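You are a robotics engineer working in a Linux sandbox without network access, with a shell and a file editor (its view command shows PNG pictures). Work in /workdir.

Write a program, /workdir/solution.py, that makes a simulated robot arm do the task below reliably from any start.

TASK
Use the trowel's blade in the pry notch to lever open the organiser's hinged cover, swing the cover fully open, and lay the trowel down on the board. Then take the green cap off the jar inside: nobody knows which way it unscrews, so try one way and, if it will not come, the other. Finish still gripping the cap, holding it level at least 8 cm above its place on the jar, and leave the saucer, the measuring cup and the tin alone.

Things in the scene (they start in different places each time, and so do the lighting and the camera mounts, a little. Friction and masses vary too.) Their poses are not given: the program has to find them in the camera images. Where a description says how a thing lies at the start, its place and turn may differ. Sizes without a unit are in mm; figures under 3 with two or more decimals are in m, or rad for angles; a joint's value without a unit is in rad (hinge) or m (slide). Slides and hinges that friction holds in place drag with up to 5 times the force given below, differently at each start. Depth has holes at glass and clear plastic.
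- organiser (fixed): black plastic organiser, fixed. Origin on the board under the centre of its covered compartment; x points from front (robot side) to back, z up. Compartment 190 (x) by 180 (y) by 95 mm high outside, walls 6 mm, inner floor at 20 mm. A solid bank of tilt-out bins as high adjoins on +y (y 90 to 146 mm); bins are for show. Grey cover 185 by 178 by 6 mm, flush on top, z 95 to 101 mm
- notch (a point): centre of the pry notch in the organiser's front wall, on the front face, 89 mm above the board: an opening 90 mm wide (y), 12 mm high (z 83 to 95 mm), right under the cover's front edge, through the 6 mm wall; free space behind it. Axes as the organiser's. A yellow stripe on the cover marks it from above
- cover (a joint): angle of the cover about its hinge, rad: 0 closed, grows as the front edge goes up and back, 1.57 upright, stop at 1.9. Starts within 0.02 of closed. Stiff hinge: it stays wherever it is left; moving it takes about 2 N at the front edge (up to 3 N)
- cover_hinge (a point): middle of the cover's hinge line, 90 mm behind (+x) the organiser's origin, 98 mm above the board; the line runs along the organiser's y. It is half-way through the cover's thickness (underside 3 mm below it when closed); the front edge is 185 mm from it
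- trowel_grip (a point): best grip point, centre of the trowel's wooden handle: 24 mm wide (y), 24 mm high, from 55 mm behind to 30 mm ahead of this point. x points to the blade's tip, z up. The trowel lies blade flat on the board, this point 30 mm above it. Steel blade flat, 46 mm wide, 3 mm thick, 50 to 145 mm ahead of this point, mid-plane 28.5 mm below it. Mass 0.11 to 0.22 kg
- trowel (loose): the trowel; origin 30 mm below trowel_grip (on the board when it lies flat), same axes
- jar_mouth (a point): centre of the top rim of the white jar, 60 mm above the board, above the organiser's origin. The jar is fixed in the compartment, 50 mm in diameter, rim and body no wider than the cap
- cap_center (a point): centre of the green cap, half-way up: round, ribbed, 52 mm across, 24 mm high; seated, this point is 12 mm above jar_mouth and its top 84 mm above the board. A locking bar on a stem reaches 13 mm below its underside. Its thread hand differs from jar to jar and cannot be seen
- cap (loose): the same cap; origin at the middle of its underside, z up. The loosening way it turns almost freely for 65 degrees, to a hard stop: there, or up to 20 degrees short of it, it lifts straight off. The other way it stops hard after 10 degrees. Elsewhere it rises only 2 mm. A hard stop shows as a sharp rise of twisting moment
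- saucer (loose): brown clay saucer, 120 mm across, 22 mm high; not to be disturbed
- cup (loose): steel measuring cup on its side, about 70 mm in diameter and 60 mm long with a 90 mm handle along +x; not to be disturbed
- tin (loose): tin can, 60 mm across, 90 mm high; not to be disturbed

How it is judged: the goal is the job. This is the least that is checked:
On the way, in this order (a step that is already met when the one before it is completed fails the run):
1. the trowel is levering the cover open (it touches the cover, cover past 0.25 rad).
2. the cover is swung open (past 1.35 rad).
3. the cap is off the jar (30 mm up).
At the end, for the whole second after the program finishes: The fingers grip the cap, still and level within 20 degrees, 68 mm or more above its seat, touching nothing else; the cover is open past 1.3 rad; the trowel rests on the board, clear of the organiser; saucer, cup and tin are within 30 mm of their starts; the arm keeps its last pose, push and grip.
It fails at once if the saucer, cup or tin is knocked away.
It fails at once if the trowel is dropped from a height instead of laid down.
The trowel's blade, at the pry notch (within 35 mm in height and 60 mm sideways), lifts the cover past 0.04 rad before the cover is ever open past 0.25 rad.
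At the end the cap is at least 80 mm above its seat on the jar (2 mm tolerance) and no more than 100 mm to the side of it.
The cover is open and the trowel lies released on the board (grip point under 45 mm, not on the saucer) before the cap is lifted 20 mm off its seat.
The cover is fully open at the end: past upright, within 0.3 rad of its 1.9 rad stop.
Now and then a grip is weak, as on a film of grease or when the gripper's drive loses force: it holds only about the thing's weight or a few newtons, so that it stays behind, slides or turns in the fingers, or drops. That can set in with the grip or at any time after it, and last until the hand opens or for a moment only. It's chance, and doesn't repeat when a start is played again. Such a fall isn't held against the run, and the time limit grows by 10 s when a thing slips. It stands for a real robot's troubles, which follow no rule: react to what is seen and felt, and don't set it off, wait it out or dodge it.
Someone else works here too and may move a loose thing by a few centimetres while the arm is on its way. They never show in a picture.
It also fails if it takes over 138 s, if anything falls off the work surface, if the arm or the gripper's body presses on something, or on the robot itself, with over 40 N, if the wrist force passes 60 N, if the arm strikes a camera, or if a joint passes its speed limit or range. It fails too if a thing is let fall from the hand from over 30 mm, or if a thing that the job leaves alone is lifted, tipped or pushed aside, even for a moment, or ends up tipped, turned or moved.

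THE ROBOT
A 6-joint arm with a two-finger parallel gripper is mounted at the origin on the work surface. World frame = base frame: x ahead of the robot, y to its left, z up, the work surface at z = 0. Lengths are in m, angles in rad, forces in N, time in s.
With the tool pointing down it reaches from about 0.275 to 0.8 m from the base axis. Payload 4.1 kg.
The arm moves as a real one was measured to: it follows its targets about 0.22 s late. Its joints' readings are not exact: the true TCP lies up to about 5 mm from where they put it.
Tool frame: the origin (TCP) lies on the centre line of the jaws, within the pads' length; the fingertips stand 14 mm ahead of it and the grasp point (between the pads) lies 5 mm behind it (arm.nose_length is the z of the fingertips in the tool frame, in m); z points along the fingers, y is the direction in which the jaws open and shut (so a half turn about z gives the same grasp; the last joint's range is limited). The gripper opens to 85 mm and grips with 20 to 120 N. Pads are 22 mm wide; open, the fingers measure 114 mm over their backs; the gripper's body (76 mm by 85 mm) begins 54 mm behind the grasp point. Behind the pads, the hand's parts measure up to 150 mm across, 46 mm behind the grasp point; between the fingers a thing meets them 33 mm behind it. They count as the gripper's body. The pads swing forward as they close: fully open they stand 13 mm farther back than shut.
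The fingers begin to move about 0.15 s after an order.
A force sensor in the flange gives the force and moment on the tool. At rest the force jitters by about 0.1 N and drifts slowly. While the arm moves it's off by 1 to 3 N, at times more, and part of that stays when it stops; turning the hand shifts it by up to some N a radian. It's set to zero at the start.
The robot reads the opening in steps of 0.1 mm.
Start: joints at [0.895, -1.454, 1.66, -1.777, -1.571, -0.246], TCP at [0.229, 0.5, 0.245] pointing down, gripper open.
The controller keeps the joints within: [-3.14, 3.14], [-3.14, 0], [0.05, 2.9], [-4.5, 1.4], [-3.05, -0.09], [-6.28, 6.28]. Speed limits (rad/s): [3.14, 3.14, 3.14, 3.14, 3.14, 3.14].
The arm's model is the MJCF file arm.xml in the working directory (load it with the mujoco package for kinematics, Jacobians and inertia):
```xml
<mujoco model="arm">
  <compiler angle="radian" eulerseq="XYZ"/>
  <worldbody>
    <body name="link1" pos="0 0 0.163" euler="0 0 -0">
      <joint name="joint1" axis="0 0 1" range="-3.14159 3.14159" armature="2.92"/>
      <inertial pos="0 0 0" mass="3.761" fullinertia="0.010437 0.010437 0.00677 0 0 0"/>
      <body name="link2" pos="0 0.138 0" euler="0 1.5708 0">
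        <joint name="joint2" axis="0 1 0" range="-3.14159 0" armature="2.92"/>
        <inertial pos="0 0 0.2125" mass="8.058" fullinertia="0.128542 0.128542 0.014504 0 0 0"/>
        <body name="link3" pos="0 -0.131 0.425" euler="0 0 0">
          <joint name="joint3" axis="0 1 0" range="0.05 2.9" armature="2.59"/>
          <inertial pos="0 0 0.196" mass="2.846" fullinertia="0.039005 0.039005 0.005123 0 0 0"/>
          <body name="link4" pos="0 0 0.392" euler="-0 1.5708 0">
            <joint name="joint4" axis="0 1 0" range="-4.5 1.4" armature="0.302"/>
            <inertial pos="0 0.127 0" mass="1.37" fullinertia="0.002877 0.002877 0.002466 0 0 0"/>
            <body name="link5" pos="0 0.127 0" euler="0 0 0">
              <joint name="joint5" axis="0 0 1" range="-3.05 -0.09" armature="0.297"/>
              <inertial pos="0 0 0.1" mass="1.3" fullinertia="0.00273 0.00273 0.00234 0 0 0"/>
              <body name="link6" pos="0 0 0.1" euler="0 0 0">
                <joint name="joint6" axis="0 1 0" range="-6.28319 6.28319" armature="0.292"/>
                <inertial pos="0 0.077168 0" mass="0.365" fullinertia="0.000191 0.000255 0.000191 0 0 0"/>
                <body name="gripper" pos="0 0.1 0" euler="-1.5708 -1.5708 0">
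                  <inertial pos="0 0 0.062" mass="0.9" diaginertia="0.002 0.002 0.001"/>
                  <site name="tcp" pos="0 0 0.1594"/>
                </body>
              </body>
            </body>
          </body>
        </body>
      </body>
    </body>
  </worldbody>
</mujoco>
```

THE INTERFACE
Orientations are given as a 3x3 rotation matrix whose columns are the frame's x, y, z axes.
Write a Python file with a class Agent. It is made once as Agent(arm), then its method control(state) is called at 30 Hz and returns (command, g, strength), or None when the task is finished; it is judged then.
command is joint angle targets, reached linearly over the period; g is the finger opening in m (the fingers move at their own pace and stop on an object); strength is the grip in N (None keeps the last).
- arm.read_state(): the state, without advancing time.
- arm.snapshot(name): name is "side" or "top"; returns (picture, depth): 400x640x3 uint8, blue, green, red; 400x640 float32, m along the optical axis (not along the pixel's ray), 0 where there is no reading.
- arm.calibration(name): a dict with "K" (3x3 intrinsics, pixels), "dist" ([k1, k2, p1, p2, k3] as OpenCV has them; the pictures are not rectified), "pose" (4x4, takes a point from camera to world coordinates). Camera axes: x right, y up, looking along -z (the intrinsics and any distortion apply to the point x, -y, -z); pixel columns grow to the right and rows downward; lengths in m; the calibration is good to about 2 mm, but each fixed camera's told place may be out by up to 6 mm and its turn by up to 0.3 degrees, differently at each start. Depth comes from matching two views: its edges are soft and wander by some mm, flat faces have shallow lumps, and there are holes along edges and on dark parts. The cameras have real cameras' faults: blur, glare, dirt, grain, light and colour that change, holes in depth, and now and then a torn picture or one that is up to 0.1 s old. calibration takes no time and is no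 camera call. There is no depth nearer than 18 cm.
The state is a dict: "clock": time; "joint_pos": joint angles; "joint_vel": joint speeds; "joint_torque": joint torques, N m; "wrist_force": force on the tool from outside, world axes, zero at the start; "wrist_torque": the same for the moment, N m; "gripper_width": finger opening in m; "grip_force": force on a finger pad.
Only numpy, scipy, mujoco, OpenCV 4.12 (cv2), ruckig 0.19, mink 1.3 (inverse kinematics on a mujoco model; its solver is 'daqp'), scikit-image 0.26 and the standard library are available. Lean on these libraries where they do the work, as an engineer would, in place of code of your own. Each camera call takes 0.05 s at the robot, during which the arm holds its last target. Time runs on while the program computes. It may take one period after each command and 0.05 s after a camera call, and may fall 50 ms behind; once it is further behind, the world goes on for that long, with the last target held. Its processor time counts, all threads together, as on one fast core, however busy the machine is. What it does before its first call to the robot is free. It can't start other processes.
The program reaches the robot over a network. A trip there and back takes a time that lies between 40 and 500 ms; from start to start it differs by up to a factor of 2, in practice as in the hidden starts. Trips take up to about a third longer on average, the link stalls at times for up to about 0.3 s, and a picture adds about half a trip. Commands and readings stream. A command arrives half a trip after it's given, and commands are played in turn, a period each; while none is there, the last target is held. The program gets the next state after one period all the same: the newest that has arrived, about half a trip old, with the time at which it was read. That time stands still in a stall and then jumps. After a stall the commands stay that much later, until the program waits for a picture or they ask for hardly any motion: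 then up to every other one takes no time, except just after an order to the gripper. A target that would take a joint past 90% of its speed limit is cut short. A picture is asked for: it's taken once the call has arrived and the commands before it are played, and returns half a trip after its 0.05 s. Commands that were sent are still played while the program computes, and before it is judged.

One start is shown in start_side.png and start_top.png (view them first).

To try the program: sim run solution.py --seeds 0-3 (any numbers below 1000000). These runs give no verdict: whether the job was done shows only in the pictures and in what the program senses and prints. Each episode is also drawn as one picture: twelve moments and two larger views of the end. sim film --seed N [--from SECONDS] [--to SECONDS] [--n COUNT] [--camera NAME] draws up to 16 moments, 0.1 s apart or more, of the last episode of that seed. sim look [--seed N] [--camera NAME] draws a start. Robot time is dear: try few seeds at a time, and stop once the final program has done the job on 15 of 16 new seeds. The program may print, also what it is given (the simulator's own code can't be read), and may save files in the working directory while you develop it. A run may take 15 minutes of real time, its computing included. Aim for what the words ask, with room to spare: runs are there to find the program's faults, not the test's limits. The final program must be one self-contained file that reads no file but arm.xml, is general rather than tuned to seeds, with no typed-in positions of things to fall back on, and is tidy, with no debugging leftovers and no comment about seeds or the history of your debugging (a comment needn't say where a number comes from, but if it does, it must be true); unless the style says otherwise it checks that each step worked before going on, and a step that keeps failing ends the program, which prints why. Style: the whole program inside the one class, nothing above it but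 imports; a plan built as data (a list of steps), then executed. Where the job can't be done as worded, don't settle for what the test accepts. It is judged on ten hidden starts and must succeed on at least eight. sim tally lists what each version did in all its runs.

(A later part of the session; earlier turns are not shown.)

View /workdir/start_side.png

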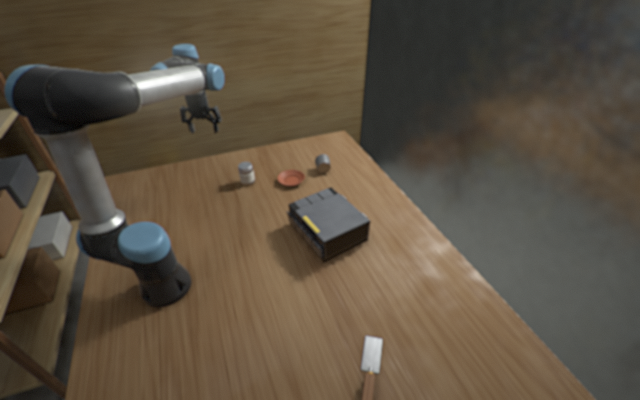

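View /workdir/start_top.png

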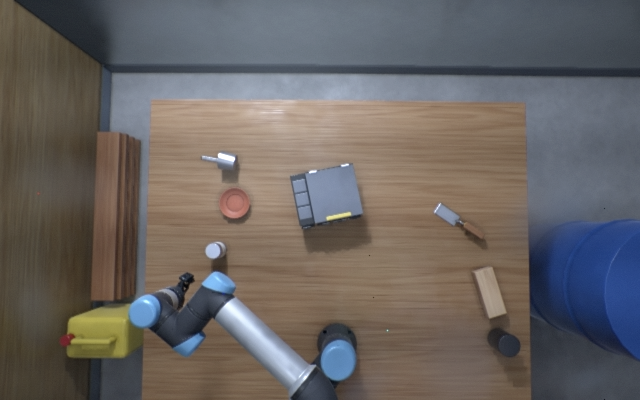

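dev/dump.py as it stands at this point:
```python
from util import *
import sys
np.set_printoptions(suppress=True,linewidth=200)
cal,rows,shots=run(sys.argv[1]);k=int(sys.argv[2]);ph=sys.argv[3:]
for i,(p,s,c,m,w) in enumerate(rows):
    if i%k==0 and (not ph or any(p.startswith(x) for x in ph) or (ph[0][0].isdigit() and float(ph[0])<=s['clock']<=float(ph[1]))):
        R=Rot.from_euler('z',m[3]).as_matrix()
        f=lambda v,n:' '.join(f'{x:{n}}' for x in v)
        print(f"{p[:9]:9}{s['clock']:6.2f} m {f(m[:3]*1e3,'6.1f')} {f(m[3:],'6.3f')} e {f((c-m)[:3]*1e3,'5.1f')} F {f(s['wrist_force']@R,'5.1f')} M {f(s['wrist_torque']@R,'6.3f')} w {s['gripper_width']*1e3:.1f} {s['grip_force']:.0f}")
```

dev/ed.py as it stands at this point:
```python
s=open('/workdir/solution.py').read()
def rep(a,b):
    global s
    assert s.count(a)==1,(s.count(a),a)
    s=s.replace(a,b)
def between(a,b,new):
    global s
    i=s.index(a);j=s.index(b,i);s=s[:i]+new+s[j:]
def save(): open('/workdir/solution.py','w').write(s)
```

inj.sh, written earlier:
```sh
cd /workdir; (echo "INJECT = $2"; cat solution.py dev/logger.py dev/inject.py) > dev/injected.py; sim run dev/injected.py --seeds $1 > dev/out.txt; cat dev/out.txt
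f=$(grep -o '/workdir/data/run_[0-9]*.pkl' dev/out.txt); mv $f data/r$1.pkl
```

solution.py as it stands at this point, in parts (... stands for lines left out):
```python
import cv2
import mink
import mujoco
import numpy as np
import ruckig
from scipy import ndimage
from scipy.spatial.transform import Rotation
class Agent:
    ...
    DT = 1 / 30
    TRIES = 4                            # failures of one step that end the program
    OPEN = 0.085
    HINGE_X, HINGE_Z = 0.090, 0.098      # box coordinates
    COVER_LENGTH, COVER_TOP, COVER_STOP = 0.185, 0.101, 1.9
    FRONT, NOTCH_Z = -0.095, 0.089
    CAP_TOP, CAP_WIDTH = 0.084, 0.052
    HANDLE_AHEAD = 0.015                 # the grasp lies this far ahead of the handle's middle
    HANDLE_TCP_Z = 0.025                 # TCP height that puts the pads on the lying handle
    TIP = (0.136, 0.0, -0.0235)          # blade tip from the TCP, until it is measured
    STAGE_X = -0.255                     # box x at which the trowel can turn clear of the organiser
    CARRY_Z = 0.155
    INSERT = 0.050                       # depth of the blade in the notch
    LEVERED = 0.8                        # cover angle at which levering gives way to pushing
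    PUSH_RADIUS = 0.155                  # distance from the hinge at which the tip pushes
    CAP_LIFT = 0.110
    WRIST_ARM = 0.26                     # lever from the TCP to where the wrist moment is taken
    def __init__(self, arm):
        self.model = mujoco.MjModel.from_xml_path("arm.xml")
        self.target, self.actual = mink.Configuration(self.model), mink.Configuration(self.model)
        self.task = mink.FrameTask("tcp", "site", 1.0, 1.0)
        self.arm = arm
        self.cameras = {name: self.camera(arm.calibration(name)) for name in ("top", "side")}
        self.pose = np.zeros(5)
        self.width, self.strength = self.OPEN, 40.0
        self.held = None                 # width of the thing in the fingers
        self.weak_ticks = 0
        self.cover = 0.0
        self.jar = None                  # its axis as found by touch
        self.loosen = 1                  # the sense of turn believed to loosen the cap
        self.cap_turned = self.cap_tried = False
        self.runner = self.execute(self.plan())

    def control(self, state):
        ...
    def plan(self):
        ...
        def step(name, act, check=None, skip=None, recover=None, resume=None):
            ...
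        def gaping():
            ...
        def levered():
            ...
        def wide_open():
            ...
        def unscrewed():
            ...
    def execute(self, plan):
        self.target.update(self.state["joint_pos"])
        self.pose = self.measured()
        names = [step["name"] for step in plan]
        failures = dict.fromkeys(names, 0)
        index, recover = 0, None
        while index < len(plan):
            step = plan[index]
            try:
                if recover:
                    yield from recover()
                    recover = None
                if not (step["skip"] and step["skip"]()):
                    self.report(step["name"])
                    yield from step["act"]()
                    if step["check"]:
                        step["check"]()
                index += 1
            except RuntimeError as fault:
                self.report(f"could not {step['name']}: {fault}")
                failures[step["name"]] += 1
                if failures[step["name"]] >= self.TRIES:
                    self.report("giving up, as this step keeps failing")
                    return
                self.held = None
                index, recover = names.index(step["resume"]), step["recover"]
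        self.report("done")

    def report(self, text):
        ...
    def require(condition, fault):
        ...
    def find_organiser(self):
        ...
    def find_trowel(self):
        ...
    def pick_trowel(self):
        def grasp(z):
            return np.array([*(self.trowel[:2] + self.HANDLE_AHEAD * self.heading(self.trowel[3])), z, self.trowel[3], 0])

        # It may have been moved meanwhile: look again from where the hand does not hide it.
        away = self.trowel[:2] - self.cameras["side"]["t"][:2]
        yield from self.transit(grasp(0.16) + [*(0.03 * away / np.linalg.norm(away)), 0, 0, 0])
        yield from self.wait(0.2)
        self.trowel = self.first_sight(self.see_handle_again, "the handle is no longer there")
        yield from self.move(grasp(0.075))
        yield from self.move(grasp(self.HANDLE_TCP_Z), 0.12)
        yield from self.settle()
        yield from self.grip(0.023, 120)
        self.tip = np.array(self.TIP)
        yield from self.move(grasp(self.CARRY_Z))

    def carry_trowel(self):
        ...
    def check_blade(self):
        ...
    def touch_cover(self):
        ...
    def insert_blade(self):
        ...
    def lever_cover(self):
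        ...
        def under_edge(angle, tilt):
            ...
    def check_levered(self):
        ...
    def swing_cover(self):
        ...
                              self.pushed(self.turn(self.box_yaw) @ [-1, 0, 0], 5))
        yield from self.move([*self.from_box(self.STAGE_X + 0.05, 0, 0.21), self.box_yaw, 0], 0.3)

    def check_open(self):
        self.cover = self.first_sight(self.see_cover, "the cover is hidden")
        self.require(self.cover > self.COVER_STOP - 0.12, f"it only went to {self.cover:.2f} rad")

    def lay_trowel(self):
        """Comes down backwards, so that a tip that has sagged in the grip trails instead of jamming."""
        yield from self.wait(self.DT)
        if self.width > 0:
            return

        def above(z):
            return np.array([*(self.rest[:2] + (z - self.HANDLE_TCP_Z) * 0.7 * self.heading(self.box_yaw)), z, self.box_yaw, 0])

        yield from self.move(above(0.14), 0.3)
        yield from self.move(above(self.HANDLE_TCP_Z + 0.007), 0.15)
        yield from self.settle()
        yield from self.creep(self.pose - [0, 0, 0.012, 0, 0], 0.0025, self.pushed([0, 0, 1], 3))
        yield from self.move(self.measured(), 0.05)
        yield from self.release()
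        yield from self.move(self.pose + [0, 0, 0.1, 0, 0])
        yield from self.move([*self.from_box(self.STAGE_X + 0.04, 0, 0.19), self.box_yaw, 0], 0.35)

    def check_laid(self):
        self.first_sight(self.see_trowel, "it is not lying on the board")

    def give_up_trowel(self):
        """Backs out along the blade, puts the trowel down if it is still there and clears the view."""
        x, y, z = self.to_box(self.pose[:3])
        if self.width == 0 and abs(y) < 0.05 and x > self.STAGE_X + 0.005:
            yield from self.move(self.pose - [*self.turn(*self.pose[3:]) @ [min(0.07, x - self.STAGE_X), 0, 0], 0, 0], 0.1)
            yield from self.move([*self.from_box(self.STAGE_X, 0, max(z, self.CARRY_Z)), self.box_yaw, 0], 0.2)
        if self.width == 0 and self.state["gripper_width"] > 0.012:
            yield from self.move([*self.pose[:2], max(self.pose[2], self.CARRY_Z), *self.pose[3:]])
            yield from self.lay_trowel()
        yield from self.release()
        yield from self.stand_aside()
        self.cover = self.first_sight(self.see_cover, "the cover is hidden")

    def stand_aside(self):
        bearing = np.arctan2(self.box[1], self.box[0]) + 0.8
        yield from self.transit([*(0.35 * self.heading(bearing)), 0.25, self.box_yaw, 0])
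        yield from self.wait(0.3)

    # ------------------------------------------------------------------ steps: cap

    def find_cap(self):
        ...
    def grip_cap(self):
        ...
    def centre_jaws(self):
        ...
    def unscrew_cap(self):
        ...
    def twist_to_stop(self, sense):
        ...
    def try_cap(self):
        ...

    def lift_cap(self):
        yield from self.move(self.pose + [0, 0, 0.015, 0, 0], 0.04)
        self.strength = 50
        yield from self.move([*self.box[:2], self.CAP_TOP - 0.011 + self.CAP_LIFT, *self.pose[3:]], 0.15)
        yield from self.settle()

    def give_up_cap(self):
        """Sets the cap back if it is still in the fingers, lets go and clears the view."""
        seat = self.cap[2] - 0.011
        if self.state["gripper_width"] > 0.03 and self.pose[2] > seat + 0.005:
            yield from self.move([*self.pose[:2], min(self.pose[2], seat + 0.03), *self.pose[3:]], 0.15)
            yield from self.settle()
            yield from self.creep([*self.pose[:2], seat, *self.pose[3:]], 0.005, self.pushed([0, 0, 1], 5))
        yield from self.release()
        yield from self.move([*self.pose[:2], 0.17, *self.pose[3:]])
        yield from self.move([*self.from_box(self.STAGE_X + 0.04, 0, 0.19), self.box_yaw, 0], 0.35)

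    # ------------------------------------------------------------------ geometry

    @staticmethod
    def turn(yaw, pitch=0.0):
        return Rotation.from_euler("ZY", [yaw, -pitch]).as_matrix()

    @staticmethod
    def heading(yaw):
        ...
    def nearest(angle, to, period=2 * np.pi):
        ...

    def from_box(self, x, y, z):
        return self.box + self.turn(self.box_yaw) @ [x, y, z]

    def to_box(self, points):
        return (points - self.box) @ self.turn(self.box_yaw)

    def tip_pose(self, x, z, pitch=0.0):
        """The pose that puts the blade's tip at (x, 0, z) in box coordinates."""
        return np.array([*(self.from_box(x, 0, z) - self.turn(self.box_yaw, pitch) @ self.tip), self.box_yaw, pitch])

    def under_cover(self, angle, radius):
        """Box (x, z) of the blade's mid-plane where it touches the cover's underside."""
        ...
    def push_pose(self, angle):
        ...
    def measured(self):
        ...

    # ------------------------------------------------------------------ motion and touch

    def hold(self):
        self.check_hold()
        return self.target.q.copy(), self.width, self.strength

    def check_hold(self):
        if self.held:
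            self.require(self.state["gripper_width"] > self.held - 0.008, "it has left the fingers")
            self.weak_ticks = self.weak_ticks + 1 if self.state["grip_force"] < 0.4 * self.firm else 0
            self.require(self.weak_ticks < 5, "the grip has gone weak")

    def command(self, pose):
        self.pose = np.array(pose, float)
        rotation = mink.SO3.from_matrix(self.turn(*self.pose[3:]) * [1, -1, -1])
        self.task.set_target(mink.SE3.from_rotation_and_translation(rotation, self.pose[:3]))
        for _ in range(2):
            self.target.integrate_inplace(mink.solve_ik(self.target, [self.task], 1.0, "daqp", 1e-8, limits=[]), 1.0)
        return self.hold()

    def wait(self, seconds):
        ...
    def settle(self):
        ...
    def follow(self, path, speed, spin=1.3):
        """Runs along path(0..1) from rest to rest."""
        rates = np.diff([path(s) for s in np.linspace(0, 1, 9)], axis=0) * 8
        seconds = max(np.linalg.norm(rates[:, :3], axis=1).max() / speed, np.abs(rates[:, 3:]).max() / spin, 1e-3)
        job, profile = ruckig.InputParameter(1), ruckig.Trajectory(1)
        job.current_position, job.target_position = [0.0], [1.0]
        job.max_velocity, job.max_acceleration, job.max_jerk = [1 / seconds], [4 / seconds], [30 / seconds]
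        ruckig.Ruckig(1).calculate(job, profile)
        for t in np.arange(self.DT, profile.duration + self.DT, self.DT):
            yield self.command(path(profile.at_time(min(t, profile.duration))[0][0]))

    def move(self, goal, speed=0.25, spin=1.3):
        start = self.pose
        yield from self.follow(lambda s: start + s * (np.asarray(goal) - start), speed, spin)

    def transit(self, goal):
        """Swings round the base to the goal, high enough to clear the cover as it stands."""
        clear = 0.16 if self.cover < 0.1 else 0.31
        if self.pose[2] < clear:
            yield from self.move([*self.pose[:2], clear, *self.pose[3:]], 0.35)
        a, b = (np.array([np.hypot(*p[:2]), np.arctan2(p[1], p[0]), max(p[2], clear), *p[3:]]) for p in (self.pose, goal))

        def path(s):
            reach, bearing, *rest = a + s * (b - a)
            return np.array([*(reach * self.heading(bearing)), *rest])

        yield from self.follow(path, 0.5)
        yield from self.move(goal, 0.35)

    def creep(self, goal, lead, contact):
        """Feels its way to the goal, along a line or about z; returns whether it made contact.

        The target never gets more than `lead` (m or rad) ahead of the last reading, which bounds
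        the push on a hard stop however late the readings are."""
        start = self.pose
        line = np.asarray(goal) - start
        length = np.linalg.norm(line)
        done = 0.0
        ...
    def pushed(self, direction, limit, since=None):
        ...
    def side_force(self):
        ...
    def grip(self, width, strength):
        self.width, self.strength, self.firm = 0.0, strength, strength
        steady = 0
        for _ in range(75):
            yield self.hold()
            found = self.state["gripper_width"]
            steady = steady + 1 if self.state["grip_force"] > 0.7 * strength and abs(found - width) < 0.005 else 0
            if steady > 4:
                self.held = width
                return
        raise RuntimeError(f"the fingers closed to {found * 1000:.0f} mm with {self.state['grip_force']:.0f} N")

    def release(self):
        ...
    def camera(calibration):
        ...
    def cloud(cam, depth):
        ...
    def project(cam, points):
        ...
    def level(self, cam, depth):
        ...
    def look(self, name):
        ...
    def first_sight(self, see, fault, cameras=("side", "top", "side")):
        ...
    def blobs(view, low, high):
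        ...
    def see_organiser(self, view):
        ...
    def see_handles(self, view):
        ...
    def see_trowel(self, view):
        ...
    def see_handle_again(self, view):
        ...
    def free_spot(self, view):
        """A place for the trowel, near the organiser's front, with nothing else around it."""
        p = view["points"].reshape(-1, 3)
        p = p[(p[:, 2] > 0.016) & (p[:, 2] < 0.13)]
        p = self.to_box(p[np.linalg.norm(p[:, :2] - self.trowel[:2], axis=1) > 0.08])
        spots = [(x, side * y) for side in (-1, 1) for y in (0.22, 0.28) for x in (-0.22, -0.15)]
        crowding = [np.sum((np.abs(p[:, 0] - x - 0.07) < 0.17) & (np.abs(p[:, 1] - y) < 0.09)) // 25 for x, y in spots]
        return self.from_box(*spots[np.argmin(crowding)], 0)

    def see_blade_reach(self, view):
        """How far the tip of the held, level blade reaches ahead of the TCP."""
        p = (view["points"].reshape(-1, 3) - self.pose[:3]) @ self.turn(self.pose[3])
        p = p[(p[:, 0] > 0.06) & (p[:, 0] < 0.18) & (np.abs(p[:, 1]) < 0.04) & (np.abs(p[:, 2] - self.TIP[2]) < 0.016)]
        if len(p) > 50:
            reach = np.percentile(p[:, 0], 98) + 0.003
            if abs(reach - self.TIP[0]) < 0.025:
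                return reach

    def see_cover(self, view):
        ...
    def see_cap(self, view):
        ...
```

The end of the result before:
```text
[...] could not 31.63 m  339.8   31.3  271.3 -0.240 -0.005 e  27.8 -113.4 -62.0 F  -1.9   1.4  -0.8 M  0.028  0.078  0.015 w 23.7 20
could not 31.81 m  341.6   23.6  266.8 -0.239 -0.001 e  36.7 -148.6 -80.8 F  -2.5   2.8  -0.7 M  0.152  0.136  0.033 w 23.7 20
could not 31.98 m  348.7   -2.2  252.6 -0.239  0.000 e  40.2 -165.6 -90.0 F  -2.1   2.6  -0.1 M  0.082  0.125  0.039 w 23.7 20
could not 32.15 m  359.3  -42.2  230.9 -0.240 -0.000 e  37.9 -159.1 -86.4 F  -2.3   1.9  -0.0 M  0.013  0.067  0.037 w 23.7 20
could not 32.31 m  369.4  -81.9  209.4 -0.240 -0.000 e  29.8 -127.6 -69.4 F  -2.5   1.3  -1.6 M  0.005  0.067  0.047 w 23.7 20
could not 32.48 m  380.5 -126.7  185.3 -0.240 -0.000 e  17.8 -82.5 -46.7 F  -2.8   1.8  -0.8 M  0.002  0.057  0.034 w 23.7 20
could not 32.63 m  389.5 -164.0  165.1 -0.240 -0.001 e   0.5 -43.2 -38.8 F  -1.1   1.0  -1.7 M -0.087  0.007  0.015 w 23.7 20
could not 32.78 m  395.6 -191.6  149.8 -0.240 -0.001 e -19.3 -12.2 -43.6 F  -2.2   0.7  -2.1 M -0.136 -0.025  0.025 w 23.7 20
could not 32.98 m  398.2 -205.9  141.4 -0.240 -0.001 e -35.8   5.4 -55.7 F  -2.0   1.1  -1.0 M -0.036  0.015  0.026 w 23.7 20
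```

```bash
cd /workdir; python dev/dump.py 11 4 122.3 127; sim film --seed 11 --from 122.5 --to 126.7 --n 12 --camera side
```

```text
pick up t122.37 m  324.0 -192.7   25.1 -0.212 -0.000 e   0.0  -0.0  -0.1 F  -2.1   1.4   0.7 M  0.004 -0.021  0.018 w 85.0 0
pick up t122.51 m  324.0 -192.7   25.0 -0.212 -0.000 e   0.0   0.0  -0.0 F  -2.2   1.5   0.9 M -0.006 -0.012  0.016 w 85.0 0
pick up t122.64 m  324.0 -192.7   25.0 -0.212 -0.000 e   0.0  -0.0  -0.0 F  -2.3   1.2   0.9 M  0.000 -0.008  0.019 w 85.0 0
pick up t122.77 m  324.0 -192.7   25.0 -0.212  0.000 e   0.0   0.0  -0.0 F  -1.9   1.1   0.8 M  0.001 -0.036  0.024 w 83.5 0
pick up t122.91 m  324.0 -192.7   25.0 -0.212  0.000 e  -0.0  -0.0  -0.0 F  -2.2   1.3   0.8 M  0.008 -0.012  0.031 w 64.7 0
pick up t123.04 m  324.0 -192.7   25.0 -0.212  0.000 e  -0.0   0.0  -0.0 F  -2.2   1.5   0.7 M -0.003 -0.023  0.016 w 44.7 0
pick up t123.17 m  324.0 -192.7   25.0 -0.212 -0.000 e  -0.0  -0.0   0.0 F  -2.1   1.5   0.9 M  0.033 -0.016  0.017 w 25.1 0
pick up t123.30 m  324.1 -192.8   25.2 -0.212  0.001 e  -0.1   0.1  -0.2 F  -3.2   1.7   5.6 M  0.284  0.036  0.069 w 22.2 117
pick up t123.43 m  324.1 -192.8   25.1 -0.212  0.000 e  -0.1   0.1   2.9 F  -2.2   1.4   0.9 M  0.035 -0.023  0.017 w 23.1 62
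pick up t123.57 m  324.0 -192.7   25.0 -0.212  0.000 e  -0.0   0.0  20.7 F  -2.0   1.0   1.2 M  0.011 -0.097  0.002 w 23.8 7
could not123.70 m  324.0 -192.7   25.0 -0.212  0.000 e  -0.0   0.0  30.7 F  -2.0   1.0   1.1 M  0.020 -0.088  0.009 w 23.8 7
could not123.84 m  324.0 -192.7   25.0 -0.212  0.000 e  -0.0   0.0  48.5 F  -1.9   1.0   0.8 M -0.001 -0.098  0.006 w 23.8 7
could not123.97 m  323.9 -192.6   26.3 -0.212 -0.000 e   0.1  -0.1  78.6 F  -2.1   1.1  -0.7 M -0.046 -0.025 -0.006 w 23.8 7
could not124.08 m  323.9 -192.6   31.9 -0.212 -0.001 e   0.1  -0.1 103.9 F  -2.2   0.8  -1.2 M -0.055 -0.018  0.007 w 23.8 5
could not124.21 m  324.2 -192.9   44.5 -0.212  0.000 e  -0.2   0.2 108.0 F  -2.4   1.0  -0.3 M  0.057 -0.013  0.031 w 23.8 6
could not124.38 m  324.1 -192.8   60.8 -0.212 -0.000 e  -0.1   0.2  94.2 F  -2.0   0.6  -0.7 M  0.003  0.002  0.015 w 14.5 0
could not124.51 m  324.4 -193.2   83.2 -0.212 -0.001 e   1.0   0.2  71.6 F  -2.2   2.2   0.1 M -0.011 -0.009  0.024 w 0.0 0
could not124.64 m  324.8 -193.7  111.4 -0.212  0.000 e  15.9  -2.7  40.3 F  -1.9   1.4   0.4 M -0.009 -0.014  0.014 w 0.0 0
could not124.77 m  324.7 -193.6  133.6 -0.212  0.001 e  44.9  -9.3  12.3 F  -3.2   1.1   0.4 M -0.004  0.006  0.036 w 0.0 0
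could not124.90 m  324.4 -193.2  147.2 -0.212  0.001 e  68.7 -14.9  -6.0 F  -3.4   1.1   0.6 M -0.003 -0.015  0.029 w 0.0 0
could not125.03 m  324.9 -193.1  152.1 -0.213  0.000 e  74.3 -16.4 -12.1 F  -3.1   1.3   0.2 M  0.001  0.065  0.037 w 0.0 0
could not125.17 m  332.4 -194.7  152.7 -0.216  0.000 e  66.4 -14.7 -13.3 F  -4.2   1.4   0.6 M  0.006  0.112  0.023 w 0.0 0
could not125.31 m  351.9 -199.4  149.8 -0.223  0.000 e  42.5  -8.9 -17.0 F  -3.3   1.8   0.9 M  0.000  0.038  0.032 w 0.0 0
could not125.44 m  374.2 -204.6  145.6 -0.231  0.000 e  10.4  -1.4 -27.1 F  -2.8   1.5   1.1 M -0.005 -0.086  0.026 w 0.0 0
could not125.57 m  388.9 -207.6  142.4 -0.236 -0.000 e -15.4   4.4 -40.3 F  -2.0   1.8   0.7 M  0.005 -0.118  0.039 w 0.0 0
could not125.70 m  395.6 -208.8  140.5 -0.238 -0.000 e -33.3   8.4 -54.8 F  -2.6   1.5   1.0 M  0.005 -0.081  0.034 w 0.0 0
could not125.84 m  396.0 -208.9  137.0 -0.239  0.000 e -44.8  11.1 -67.6 F  -2.2   1.6   0.9 M -0.004 -0.079  0.028 w 0.0 0
could not125.97 m  391.1 -207.7  128.3 -0.240  0.000 e -51.0  12.6 -75.4 F  -1.8   1.9   1.1 M  0.010 -0.054  0.023 w 0.0 0
could not126.11 m  382.3 -205.6  114.9 -0.240  0.000 e -51.8  12.9 -76.1 F  -2.0   1.3   1.0 M  0.008 -0.030  0.022 w 0.0 0
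could not126.22 m  373.3 -203.5  101.4 -0.240  0.000 e -47.1  11.8 -68.9 F  -1.6   1.7   1.2 M  0.011 -0.022  0.020 w 0.0 0
could not126.38 m  361.4 -200.6   83.8 -0.240  0.000 e -35.5   9.0 -51.8 F  -2.3   0.9   0.8 M  0.007 -0.028  0.010 w 0.0 0
could not126.48 m  352.6 -198.5   70.8 -0.240  0.000 e -26.8   6.9 -38.8 F  -1.6   1.6   0.4 M -0.024 -0.019  0.014 w 0.0 0
picture: /workdir/pics/part_1_11.png
```

```bash
cd /workdir; cat > dev/e3.py <<'E'
from ed import *
import ed
between("        index, recover = 0, None",'        self.report("done")','''        index, failed = 0, None
        while index < len(plan):
            step = failed or plan[index]
            try:
                if failed:
                    if failed["recover"]:
                        yield from failed["recover"]()
                    index, failed = names.index(failed["resume"]), None
                    continue
                if not (step["skip"] and step["skip"]()):
                    self.report(step["name"])
                    yield from step["act"]()
                    if step["check"]:
                        step["check"]()
                index += 1
            except RuntimeError as fault:
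                self.report(f"could not {step['name']}: {fault}")
                failed, self.firm = step, 0.0
                failures[step["name"]] += 1
                if failures[step["name"]] >= self.TRIES:
                    self.report("giving up, as this step keeps failing")
                    return
''')
between("    def check_hold","    def command",'''    def check_hold(self):
        if self.held:
            if self.state["gripper_width"] < self.held - 0.006:
                self.held = None
                raise RuntimeError("it has left the fingers")
            self.weak_ticks = self.weak_ticks + 1 if self.state["grip_force"] < self.firm else 0
            self.require(self.weak_ticks < 5, "the grip has gone weak")

''')
rep("self.width, self.strength, self.firm = 0.0, strength, strength","self.width, self.strength, self.firm = 0.0, strength, 0.4 * strength")
rep("        self.weak_ticks = 0\n","        self.firm = 0.0                  # grip force below which the grip counts as weak\n        self.weak_ticks = 0\n")
between("    def lay_trowel","    def check_laid",'''    def lay_trowel(self):
        if self.held:
            yield from self.set_down(self.rest)
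        yield from self.withdraw()

    def set_down(self, spot):
        """Comes down backwards, so that a tip that has sagged in the grip trails instead of jamming."""
        def above(height):
            return np.array([*(spot[:2] + 0.7 * height * self.heading(spot[2])), self.HANDLE_TCP_Z + height, spot[2], 0])

        self.firm = 0.0
        yield from self.move(above(self.CARRY_Z - self.HANDLE_TCP_Z), 0.3)
        for height in (0.04, 0.007):             # the pause shows a loss before the fingers could land on it
            yield from self.move(above(height), 0.2)
            yield from self.settle()
        yield from self.creep(self.pose - [0, 0, 0.012, 0, 0], 0.0025, self.pushed([0, 0, 1], 3))
        yield from self.move(self.measured(), 0.05)

    def withdraw(self):
        """Lets go, rises and waits in front of the organiser, where both cameras see past the hand."""
        yield from self.release()
        yield from self.move([*self.pose[:2], max(self.pose[2], 0.16), *self.pose[3:]], 0.35)
        yield from self.transit([*self.from_box(self.STAGE_X + 0.04, 0, 0.19), self.box_yaw, 0])

''')
between("    def give_up_trowel","    def stand_aside",'''    def give_up_trowel(self):
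        """Backs out along the blade, puts the trowel down if it is still held and sees how the cover stands."""
        x, y, z = self.to_box(self.pose[:3])
        if self.width == 0 and abs(y) < 0.01 and x > self.STAGE_X + 0.005 and z > 0.1:
            back = self.turn(*self.pose[3:]) @ [-min(0.07, x - self.STAGE_X), 0, 0]
            yield from self.move(self.pose + [*back, 0, 0], 0.15)
            yield from self.move([*self.from_box(self.STAGE_X, 0, np.clip(z, self.CARRY_Z, 0.23)), self.box_yaw, 0])
        if self.held:
            yield from self.move([*self.pose[:2], max(self.pose[2], self.CARRY_Z), *self.pose[3:]])
            if abs(y) > 0.1:
                yield from self.move([*self.from_box(self.STAGE_X, np.clip(y, -0.25, 0.25), self.CARRY_Z), *self.pose[3:]], 0.3)
        yield from self.lay_trowel()
        self.cover = self.first_sight(self.see_cover, "the cover is hidden")

''')
between("    def give_up_cap","    # ------------------------------------------------------------------ geometry",'''    def give_up_cap(self):
        """Sets the cap back if it is still in the fingers, and lets go."""
        seat = self.cap[2] - 0.011
        if self.held and self.pose[2] > seat + 0.005:
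            yield from self.move([*self.pose[:2], min(self.pose[2], seat + 0.04), *self.pose[3:]], 0.15)
            yield from self.settle()
            yield from self.creep([*self.pose[:2], seat, *self.pose[3:]], 0.005, self.pushed([0, 0, 1], 4))
        yield from self.withdraw()

''')
between("    def transit","    def creep",'''    def transit(self, goal):
        """Swings round the base to the goal, over the cover if that is raised and lies on the way."""
        a, b = (np.array([np.hypot(*p[:2]), np.arctan2(p[1], p[0]), *p[2:]]) for p in (self.pose, goal))

        def path(s):
            reach, bearing, *rest = a + s * (b - a)
            return np.array([*(reach * self.heading(bearing)), *rest])

        route = self.to_box(np.array([path(s)[:3] for s in np.linspace(0, 1, 20)]))
        inside = np.abs(route[:, :2]).max(axis=1) < 0.185
        from_compartment = np.abs(route[0, :2]).max() < 0.09
        clear = 0.31 if self.cover > 0.1 and inside.any() and not from_compartment else 0.16
        a[2], b[2] = max(a[2], clear), max(b[2], clear)
        yield from self.move(path(0), 0.35)
        yield from self.follow(path, 0.5)
        yield from self.move(goal, 0.35)

''')
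rep("        yield from self.move([*self.pose[:2], max(self.pose[2], 0.16), *self.pose[3:]], 0.35)\n","")
rep('''        """A place for the trowel, near''','''        """[x, y, yaw] for the trowel, near''')
rep("return self.from_box(*spots[np.argmin(crowding)], 0)","return np.array([*self.from_box(*spots[np.argmin(crowding)], 0)[:2], self.box_yaw])")
rep("(p[:, 0] < 0.18)","(p[:, 0] < self.FRONT - self.STAGE_X - 0.004)")
rep('''        seconds = max(np.linalg.norm(rates[:, :3], axis=1).max() / speed, np.abs(rates[:, 3:]).max() / spin, 1e-3)
''','''        seconds = max(np.linalg.norm(rates[:, :3], axis=1).max() / speed, np.abs(rates[:, 3:]).max() / spin)
        if seconds < 1e-4:
            return
''')
rep("[4 / seconds], [30 / seconds]","[4 / seconds], [30 / seconds]")
save()
E
cd dev; python e3.py; cd ..; bash dev/inj.sh 11 "('lever', 1.8, 0.0239, False)"; python dev/dump.py 11 5 28.5 33
```

```bash
cd /workdir; bash dev/inj.sh 10 "('swing', 1.5, 0.0239, True)"
```

```text
seed 11: ran (105.87 s, 0.05 s of it while the program computed)
  peaks (forces smoothed over 0.04 s; joint_speed as a share of its limit): {'wrist_N': 28.94, 'joint_speed': 0.59}
  printed:
    /workdir/data/run_44886617.pkl
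      0.0 s  find the organiser
      1.1 s  find the trowel
      1.8 s  pick up the trowel
            see_handle_again [ 0.5274 -0.4451  0.0422 -2.4318]
     10.1 s  carry it to the notch
            see_blade_reach 0.1296
     14.7 s  feel the cover's height
     19.4 s  slide the blade in
     26.1 s  lever the cover
     28.7 s  could not lever the cover: the grip has gone weak
            see_cover 0.3044
     39.8 s  find the trowel
     40.4 s  pick up the trowel
            see_handle_again [ 0.3094 -0.1889  0.0433 -0.215 ]
     46.5 s  carry it to the notch
            see_blade_reach 0.1308
     49.1 s  slide the blade in
     55.9 s  lever the cover
            see_cover 0.7637
     62.2 s  swing the cover open
            see_cover 1.9097
     71.1 s  lay the trowel down
            see_trowel [ 0.3086 -0.1917  0.043  -0.2161]
     81.0 s  find the cap
            see_cap [ 0.5875 -0.0294  0.0806]
     81.8 s  grip the cap
     93.1 s  unscrew the cap
    101.7 s  lift the cap
    104.2 s  done
seed 11 drawn, picture: /workdir/pics/film_29_11.png
1 run
lever the 28.65 m  444.8    5.8  215.6 -0.240 -0.402 e  35.8  -8.8  55.1 F  -0.8   1.6  -1.7 M  0.009 -0.723  0.016 w 23.8 5
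could not 28.82 m  453.0    3.8  231.0 -0.240 -0.473 e  27.2  -6.6  44.4 F  -0.8   1.2  -1.4 M  0.016 -0.853  0.010 w 23.8 5
could not 28.98 m  460.8    1.9  243.6 -0.240 -0.535 e   5.9  -1.4  43.1 F   0.5   1.5  -1.5 M  0.005 -0.946  0.008 w 23.8 5
could not 29.15 m  470.8   -0.5  257.7 -0.240 -0.607 e -22.7   5.6  44.8 F  -0.4   2.0  -1.6 M  0.010 -1.061  0.023 w 23.8 5
could not 29.32 m  479.0   -2.6  268.7 -0.240 -0.664 e -45.3  11.2  46.0 F   1.4   1.6  -1.6 M  0.019 -1.232  0.006 w 23.8 5
could not 29.48 m  476.8   -2.1  276.0 -0.240 -0.682 e -46.5  11.5  41.7 F   1.7   1.4  -1.3 M  0.002 -1.398  0.024 w 23.8 5
could not 29.63 m  466.2    0.6  286.6 -0.240 -0.687 e -38.0   9.3  29.1 F   1.9   1.7  -2.1 M  0.014 -1.334  0.007 w 23.8 5
could not 29.82 m  448.5    4.9  302.3 -0.240 -0.688 e -37.3   9.1  -3.1 F   1.2   1.6  -0.5 M  0.007 -1.256  0.003 w 23.8 5
could not 29.99 m  436.1    8.0  313.0 -0.240 -0.688 e -53.1  13.0 -40.8 F   1.0   1.7  -0.3 M  0.022 -1.202  0.011 w 23.8 5
could not 30.16 m  431.2    9.2  315.7 -0.240 -0.683 e -75.8  18.6 -70.2 F   1.9   1.2  -1.1 M  0.004 -1.293  0.003 w 23.8 5
could not 30.31 m  424.0   10.8  310.4 -0.240 -0.635 e -83.5  20.5 -79.2 F   2.3   1.7  -0.5 M  0.018 -1.288  0.010 w 23.8 5
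could not 30.48 m  405.6   15.3  293.7 -0.240 -0.497 e -66.2  16.3 -63.7 F   0.3   2.0  -0.6 M  0.021 -1.007  0.008 w 23.8 5
could not 30.66 m  376.8   22.3  267.4 -0.240 -0.284 e -34.4  -1.3 -40.7 F  -1.4   0.8   0.1 M  0.002 -0.523  0.017 w 23.8 5
could not 30.82 m  354.6   27.9  246.3 -0.240 -0.121 e  -1.3 -44.6 -31.2 F  -3.0   1.1  -1.0 M  0.012 -0.035  0.019 w 23.8 5
could not 30.99 m  343.0   30.8  234.4 -0.240 -0.032 e  23.6 -93.6 -33.4 F  -2.6   1.2  -1.7 M  0.001  0.098  0.009 w 23.8 5
could not 31.14 m  340.9   29.3  230.6 -0.240 -0.009 e  38.9 -138.2 -43.8 F  -2.9   2.7  -0.4 M  0.103  0.135  0.032 w 23.8 5
could not 31.32 m  346.2   10.1  223.6 -0.239 -0.002 e  46.8 -165.1 -51.1 F  -2.4   2.3  -0.7 M  0.127  0.139  0.036 w 23.8 5
could not 31.49 m  357.3  -26.1  212.3 -0.240 -0.000 e  47.6 -170.1 -52.4 F  -1.9   2.0  -1.3 M  0.054  0.092  0.030 w 23.8 5
could not 31.64 m  368.1  -62.9  200.9 -0.240 -0.000 e  41.2 -148.7 -45.8 F  -3.1   2.7  -0.9 M  0.038  0.065  0.021 w 23.8 5
could not 31.82 m  381.5 -108.8  187.0 -0.240 -0.000 e  27.4 -103.1 -32.9 F  -3.0   1.9  -0.9 M -0.001  0.063  0.027 w 23.8 5
could not 31.98 m  393.7 -151.5  174.1 -0.240 -0.000 e   6.5 -58.2 -32.6 F  -1.5   1.8  -0.6 M -0.028  0.037  0.018 w 23.8 5
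could not 32.16 m  404.2 -191.0  161.7 -0.240 -0.001 e -21.7 -14.4 -46.3 F  -1.7   0.9  -1.1 M -0.171 -0.024  0.042 w 23.8 5
could not 32.32 m  407.8 -206.0  156.6 -0.240 -0.001 e -43.8   5.1 -68.4 F  -1.8   0.6  -1.6 M -0.064  0.007  0.026 w 23.8 5
could not 32.49 m  406.2 -210.0  151.0 -0.240 -0.000 e -55.4  12.4 -82.3 F  -1.4   1.3  -0.4 M -0.012 -0.010  0.028 w 23.8 5
could not 32.65 m  396.8 -208.8  136.3 -0.240  0.000 e -48.6  11.8 -71.3 F  -1.5   1.2  -0.7 M  0.003  0.008  0.037 w 23.8 5
could not 32.81 m  381.9 -205.6  113.8 -0.240 -0.000 e -33.6   8.6 -48.8 F  -1.6   1.4  -0.9 M -0.008  0.050  0.008 w 23.8 5
could not 32.99 m  363.5 -201.1   86.7 -0.240 -0.001 e -15.2   4.1 -21.7 F  -2.3   1.4  -1.5 M -0.024  0.115  0.019 w 23.8 5
```

```text
seed 10: ran (103.82 s, 0.05 s of it while the program computed)
  peaks (forces smoothed over 0.04 s; joint_speed as a share of its limit): {'wrist_N': 24.63, 'joint_speed': 0.62}
  printed:
    /workdir/data/run_43386235.pkl
      0.0 s  find the organiser
      0.9 s  find the trowel
      1.6 s  pick up the trowel
            see_handle_again [ 0.5677 -0.2652  0.0416  1.9877]
      8.9 s  carry it to the notch
            see_blade_reach 0.1311
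     13.0 s  feel the cover's height
     18.2 s  slide the blade in
     24.5 s  lever the cover
            see_cover 0.7704
     29.8 s  swing the cover open
            see_cover 1.2893
     41.6 s  could not swing the cover open: it only went to 1.29 rad
            see_cover 1.2844
     51.0 s  find the trowel
     51.6 s  pick up the trowel
            see_handle_again [ 0.351  -0.1568  0.0441 -0.1296]
     57.5 s  carry it to the notch
            see_blade_reach 0.1308
     60.0 s  swing the cover open
            see_cover 1.9089
     68.3 s  lay the trowel down
            see_trowel [ 0.3466 -0.1526  0.0438 -0.2   ]
     77.9 s  find the cap
            see_cap [0.6225 0.0172 0.0794]
     78.5 s  grip the cap
     89.2 s  unscrew the cap
     99.7 s  lift the cap
    102.2 s  done
seed 10 drawn, picture: /workdir/pics/film_30_10.png
1 run
```

```bash
cd /workdir; sim film --seed 11 --from 28 --to 36 --n 16 --camera side; sim film --seed 10 --from 31 --to 47 --n 16 --camera side; ls -t pics | head -3
```

```text
picture: /workdir/pics/part_2_11.png
picture: /workdir/pics/part_3_10.png
part_3_10.png
part_2_11.png
film_30_10.png
```

View /workdir/pics/part_2_11.png

View /workdir/pics/part_3_10.png

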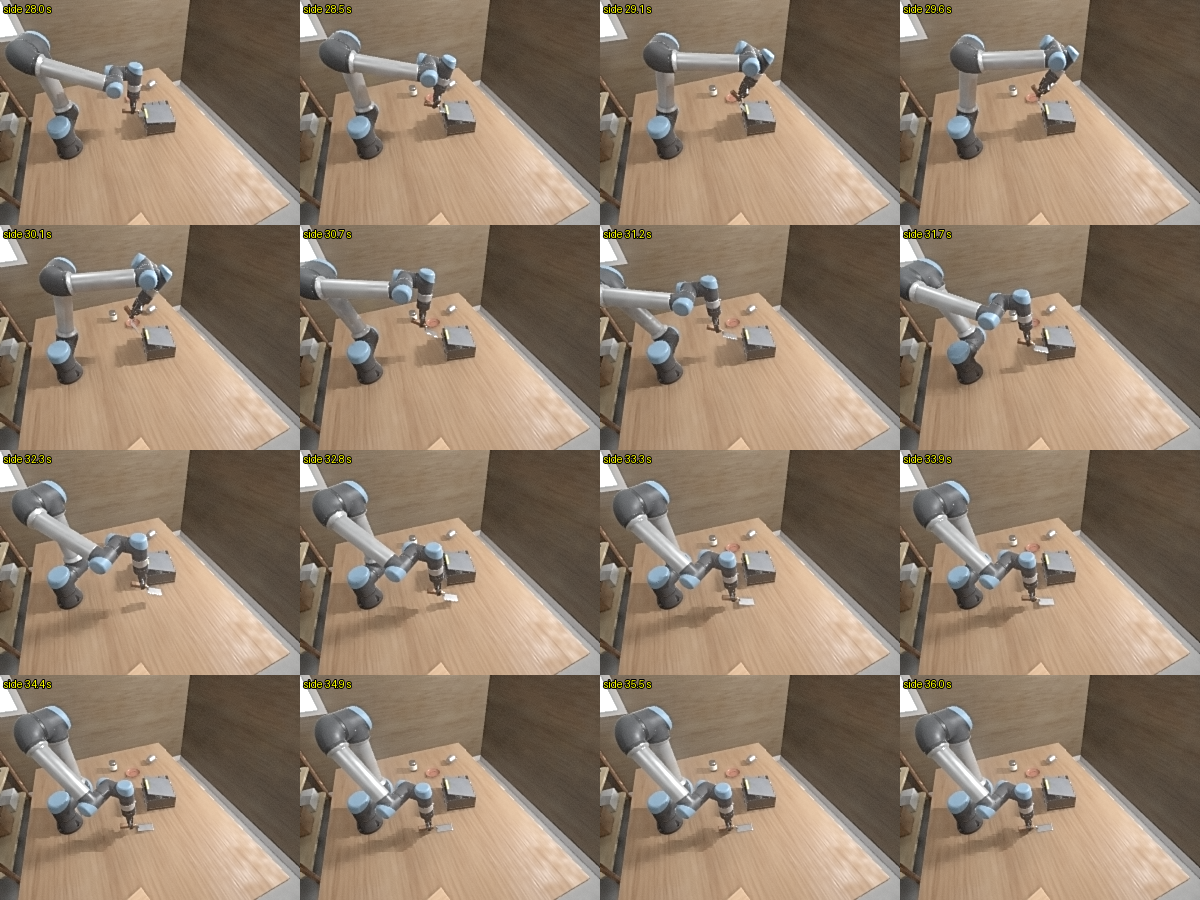

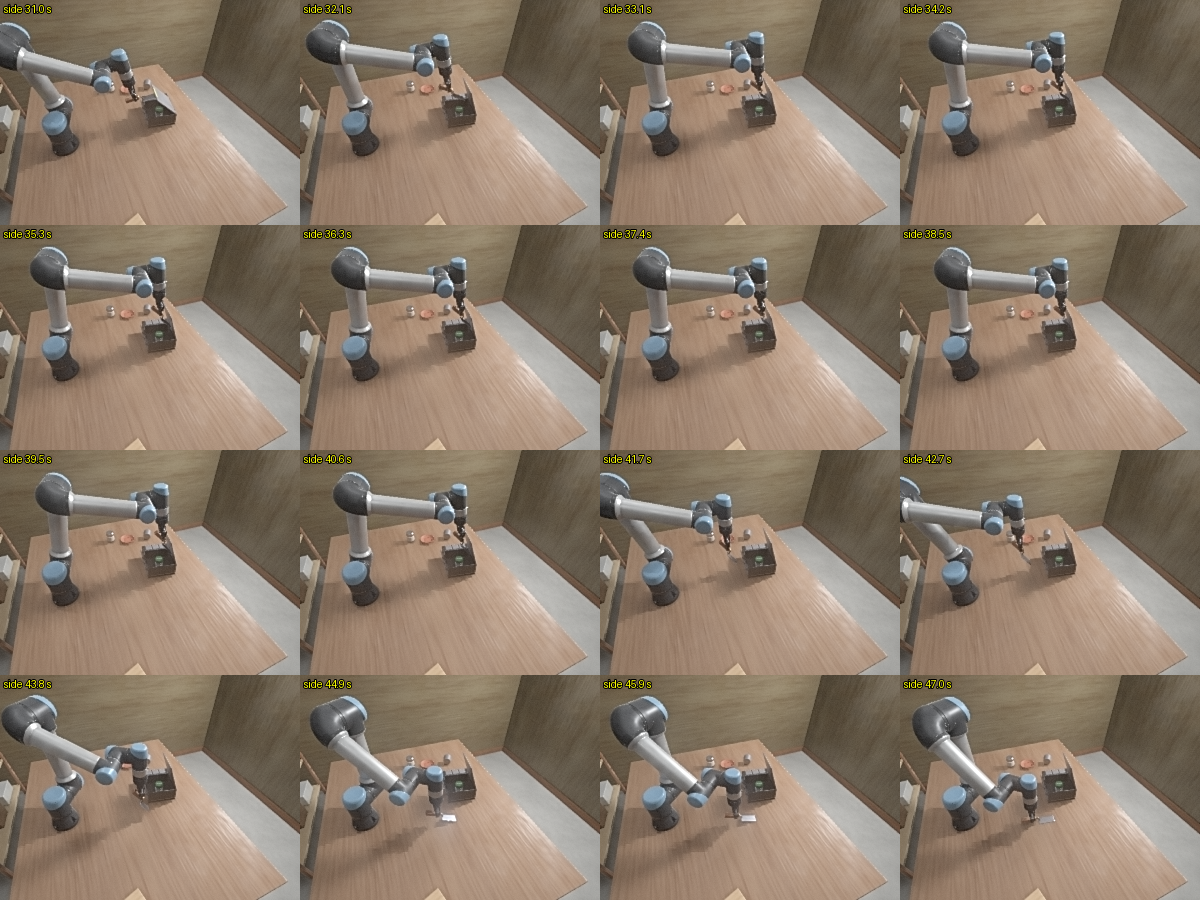

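```bash
cd /workdir; cat > dev/e4.py <<'E'
from ed import *
import ed
between("    def lay_trowel","    def withdraw",'''    def lay_trowel(self):
        """Comes down backwards, so that a tip that has sagged in the grip trails instead of jamming."""
        if self.held:
            self.firm = 0.0
            spot = self.from_box(*self.rest, 0)
            yield from self.move([*self.from_box(self.STAGE_X, self.rest[1], self.CARRY_Z), self.box_yaw, 0], 0.3)
            slope = np.array([*(0.6 * self.heading(self.box_yaw)), 1, 0, 0])
            lying = np.array([*spot[:2], self.HANDLE_TCP_Z, self.box_yaw, 0])
            yield from self.move(lying + 0.12 * slope)
            yield from self.set_down(lying, slope)
        yield from self.withdraw()

    def set_down(self, lying, slope):
        for height in (0.04, 0.007):             # the pause shows a loss before the fingers could land on it
            yield from self.move(lying + height * slope, 0.2)
            yield from self.settle()
        yield from self.creep(self.pose - [0, 0, 0.012, 0, 0], 0.0025, self.pushed([0, 0, 1], 3))
        yield from self.move(self.measured(), 0.05)
        yield from self.release()

''')
between("    def give_up_trowel","    def stand_aside",'''    def give_up_trowel(self):
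        """Backs out along the blade, puts the trowel down if it is still held and sees how the cover stands."""
        x, y, z = self.to_box(self.pose[:3])
        if self.held and np.linalg.norm(self.pose[:2] - self.grasp(0)[:2]) < 0.005:
            yield from self.settle()
            yield from self.set_down(self.grasp(self.HANDLE_TCP_Z), np.array([0, 0, 1, 0, 0]))
        elif self.width == 0 and x > self.STAGE_X + 0.005 and z > 0.1:
            if abs(y) < 0.01:
                back = self.turn(*self.pose[3:]) @ [-min(0.07, x - self.STAGE_X), 0, 0]
                yield from self.move(self.pose + [*back, 0, 0], 0.15)
            clear = self.from_box(self.STAGE_X, np.clip(y, -0.25, 0.25), np.clip(z, self.CARRY_Z, 0.23))
            yield from self.move([*clear, self.pose[3], 0])
        yield from self.lay_trowel()
        self.cover = self.first_sight(self.see_cover, "the cover is hidden")

''')
rep('''        def grasp(z):
            return np.array([*(self.trowel[:2] + self.HANDLE_AHEAD * self.heading(self.trowel[3])), z, self.trowel[3], 0])

''','')
ed.s=ed.s.replace("(grasp(","(self.grasp(")
rep('''    def tip_pose(self''','''    def grasp(self, z):
        """The pose at height z over the place where the trowel's handle is gripped."""
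        x, y, _, yaw = self.trowel
        return np.array([*([x, y] + self.HANDLE_AHEAD * self.heading(yaw)), z, yaw, 0])

    def tip_pose(self''')
rep('''"""[x, y, yaw] for the trowel, near''','''"""Box (x, y) of a place for the trowel, near''')
rep("return np.array([*self.from_box(*spots[np.argmin(crowding)], 0)[:2], self.box_yaw])","return spots[np.argmin(crowding)]")
save()
E
cd dev; python e4.py; cd ..; bash dev/inj.sh 6 "('carry', 2.0, 0.026, False)";  bash dev/inj.sh 9 "('lever', 2.0, 0.026, False)"; bash dev/inj.sh 4 "('swing', 4.0, 0.026, False)"
```

```text
seed 6: ran (84.48 s, 0.05 s of it while the program computed)
  peaks (forces smoothed over 0.04 s; joint_speed as a share of its limit): {'wrist_N': 26.0, 'joint_speed': 0.61}
  printed:
    /workdir/data/run_43316394.pkl
      0.0 s  find the organiser
      0.9 s  find the trowel
      1.5 s  pick up the trowel
            see_handle_again [ 0.5314 -0.4767  0.0416  1.9076]
      9.3 s  carry it to the notch
     12.0 s  could not carry it to the notch: the grip has gone weak
     13.5 s  could not carry it to the notch: it has left the fingers
            see_cover 0.0
     16.9 s  find the trowel
     17.6 s  pick up the trowel
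            see_handle_again [ 0.2669 -0.1577  0.0441  1.4557]
     24.2 s  carry it to the notch
            see_blade_reach 0.1293
     26.6 s  feel the cover's height
     31.8 s  slide the blade in
     38.0 s  lever the cover
            see_cover 0.7665
     43.1 s  swing the cover open
            see_cover 1.8982
     51.4 s  lay the trowel down
            see_trowel [ 0.2938 -0.1578  0.0427 -0.0558]
     61.6 s  find the cap
            see_cap [0.5439 0.0459 0.0809]
     62.1 s  grip the cap
     72.2 s  unscrew the cap
     80.5 s  lift the cap
     82.9 s  done
seed 6 drawn, picture: /workdir/pics/film_31_6.png
1 run
seed 9: ran (52.39 s, 0.05 s of it while the program computed)
  peaks (forces smoothed over 0.04 s; joint_speed as a share of its limit): {'wrist_N': 12.54, 'joint_speed': 0.56}; upsets: ['trowel was moved 22 mm at 4.0 s']
  printed:
    /workdir/data/run_45225292.pkl
      0.0 s  find the organiser
      0.9 s  find the trowel
      1.4 s  pick up the trowel
            see_handle_again [ 0.4842 -0.3425  0.0429  1.8997]
      8.3 s  could not pick up the trowel: the grip has gone weak
            see_cover 0.0
     16.5 s  find the trowel
     17.0 s  pick up the trowel
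            see_handle_again [ 0.4835 -0.3484  0.0434  1.8537]
     23.6 s  carry it to the notch
            see_blade_reach 0.1345
     27.0 s  feel the cover's height
     31.9 s  slide the blade in
     38.0 s  lever the cover
     40.7 s  could not lever the cover: the grip has gone weak
     42.0 s  could not lever the cover: it has left the fingers
            see_cover 0.3777
     45.2 s  find the trowel
     46.2 s  could not find the trowel: it is not in the pictures
     47.5 s  find the trowel
     48.4 s  could not find the trowel: it is not in the pictures
     48.7 s  find the trowel
     49.7 s  could not find the trowel: it is not in the pictures
     50.0 s  find the trowel
     51.0 s  could not find the trowel: it is not in the pictures
     51.0 s  giving up, as this step keeps failing
seed 9 drawn, picture: /workdir/pics/film_32_9.png
1 run
seed 4: ran (44.98 s)
  peaks (forces smoothed over 0.04 s; joint_speed as a share of its limit): {'wrist_N': 7.13, 'joint_speed': 0.6}
  printed:
    /workdir/data/run_45420378.pkl
      0.0 s  find the organiser
      0.9 s  find the trowel
      1.4 s  pick up the trowel
            see_handle_again [ 0.4604 -0.3325  0.0434  1.8727]
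      8.8 s  carry it to the notch
            see_blade_reach 0.1352
     12.6 s  feel the cover's height
     16.9 s  slide the blade in
     23.0 s  lever the cover
            see_cover 0.7877
     28.2 s  swing the cover open
     33.0 s  could not swing the cover open: the grip has gone weak
     34.4 s  could not swing the cover open: it has left the fingers
            see_cover 1.9068
     37.6 s  find the trowel
     38.6 s  could not find the trowel: it is not in the pictures
     39.9 s  find the trowel
     40.9 s  could not find the trowel: it is not in the pictures
     41.2 s  find the trowel
     42.2 s  could not find the trowel: it is not in the pictures
     42.5 s  find the trowel
     43.5 s  could not find the trowel: it is not in the pictures
     43.5 s  giving up, as this step keeps failing
seed 4 drawn, picture: /workdir/pics/film_33_4.png
1 run
```

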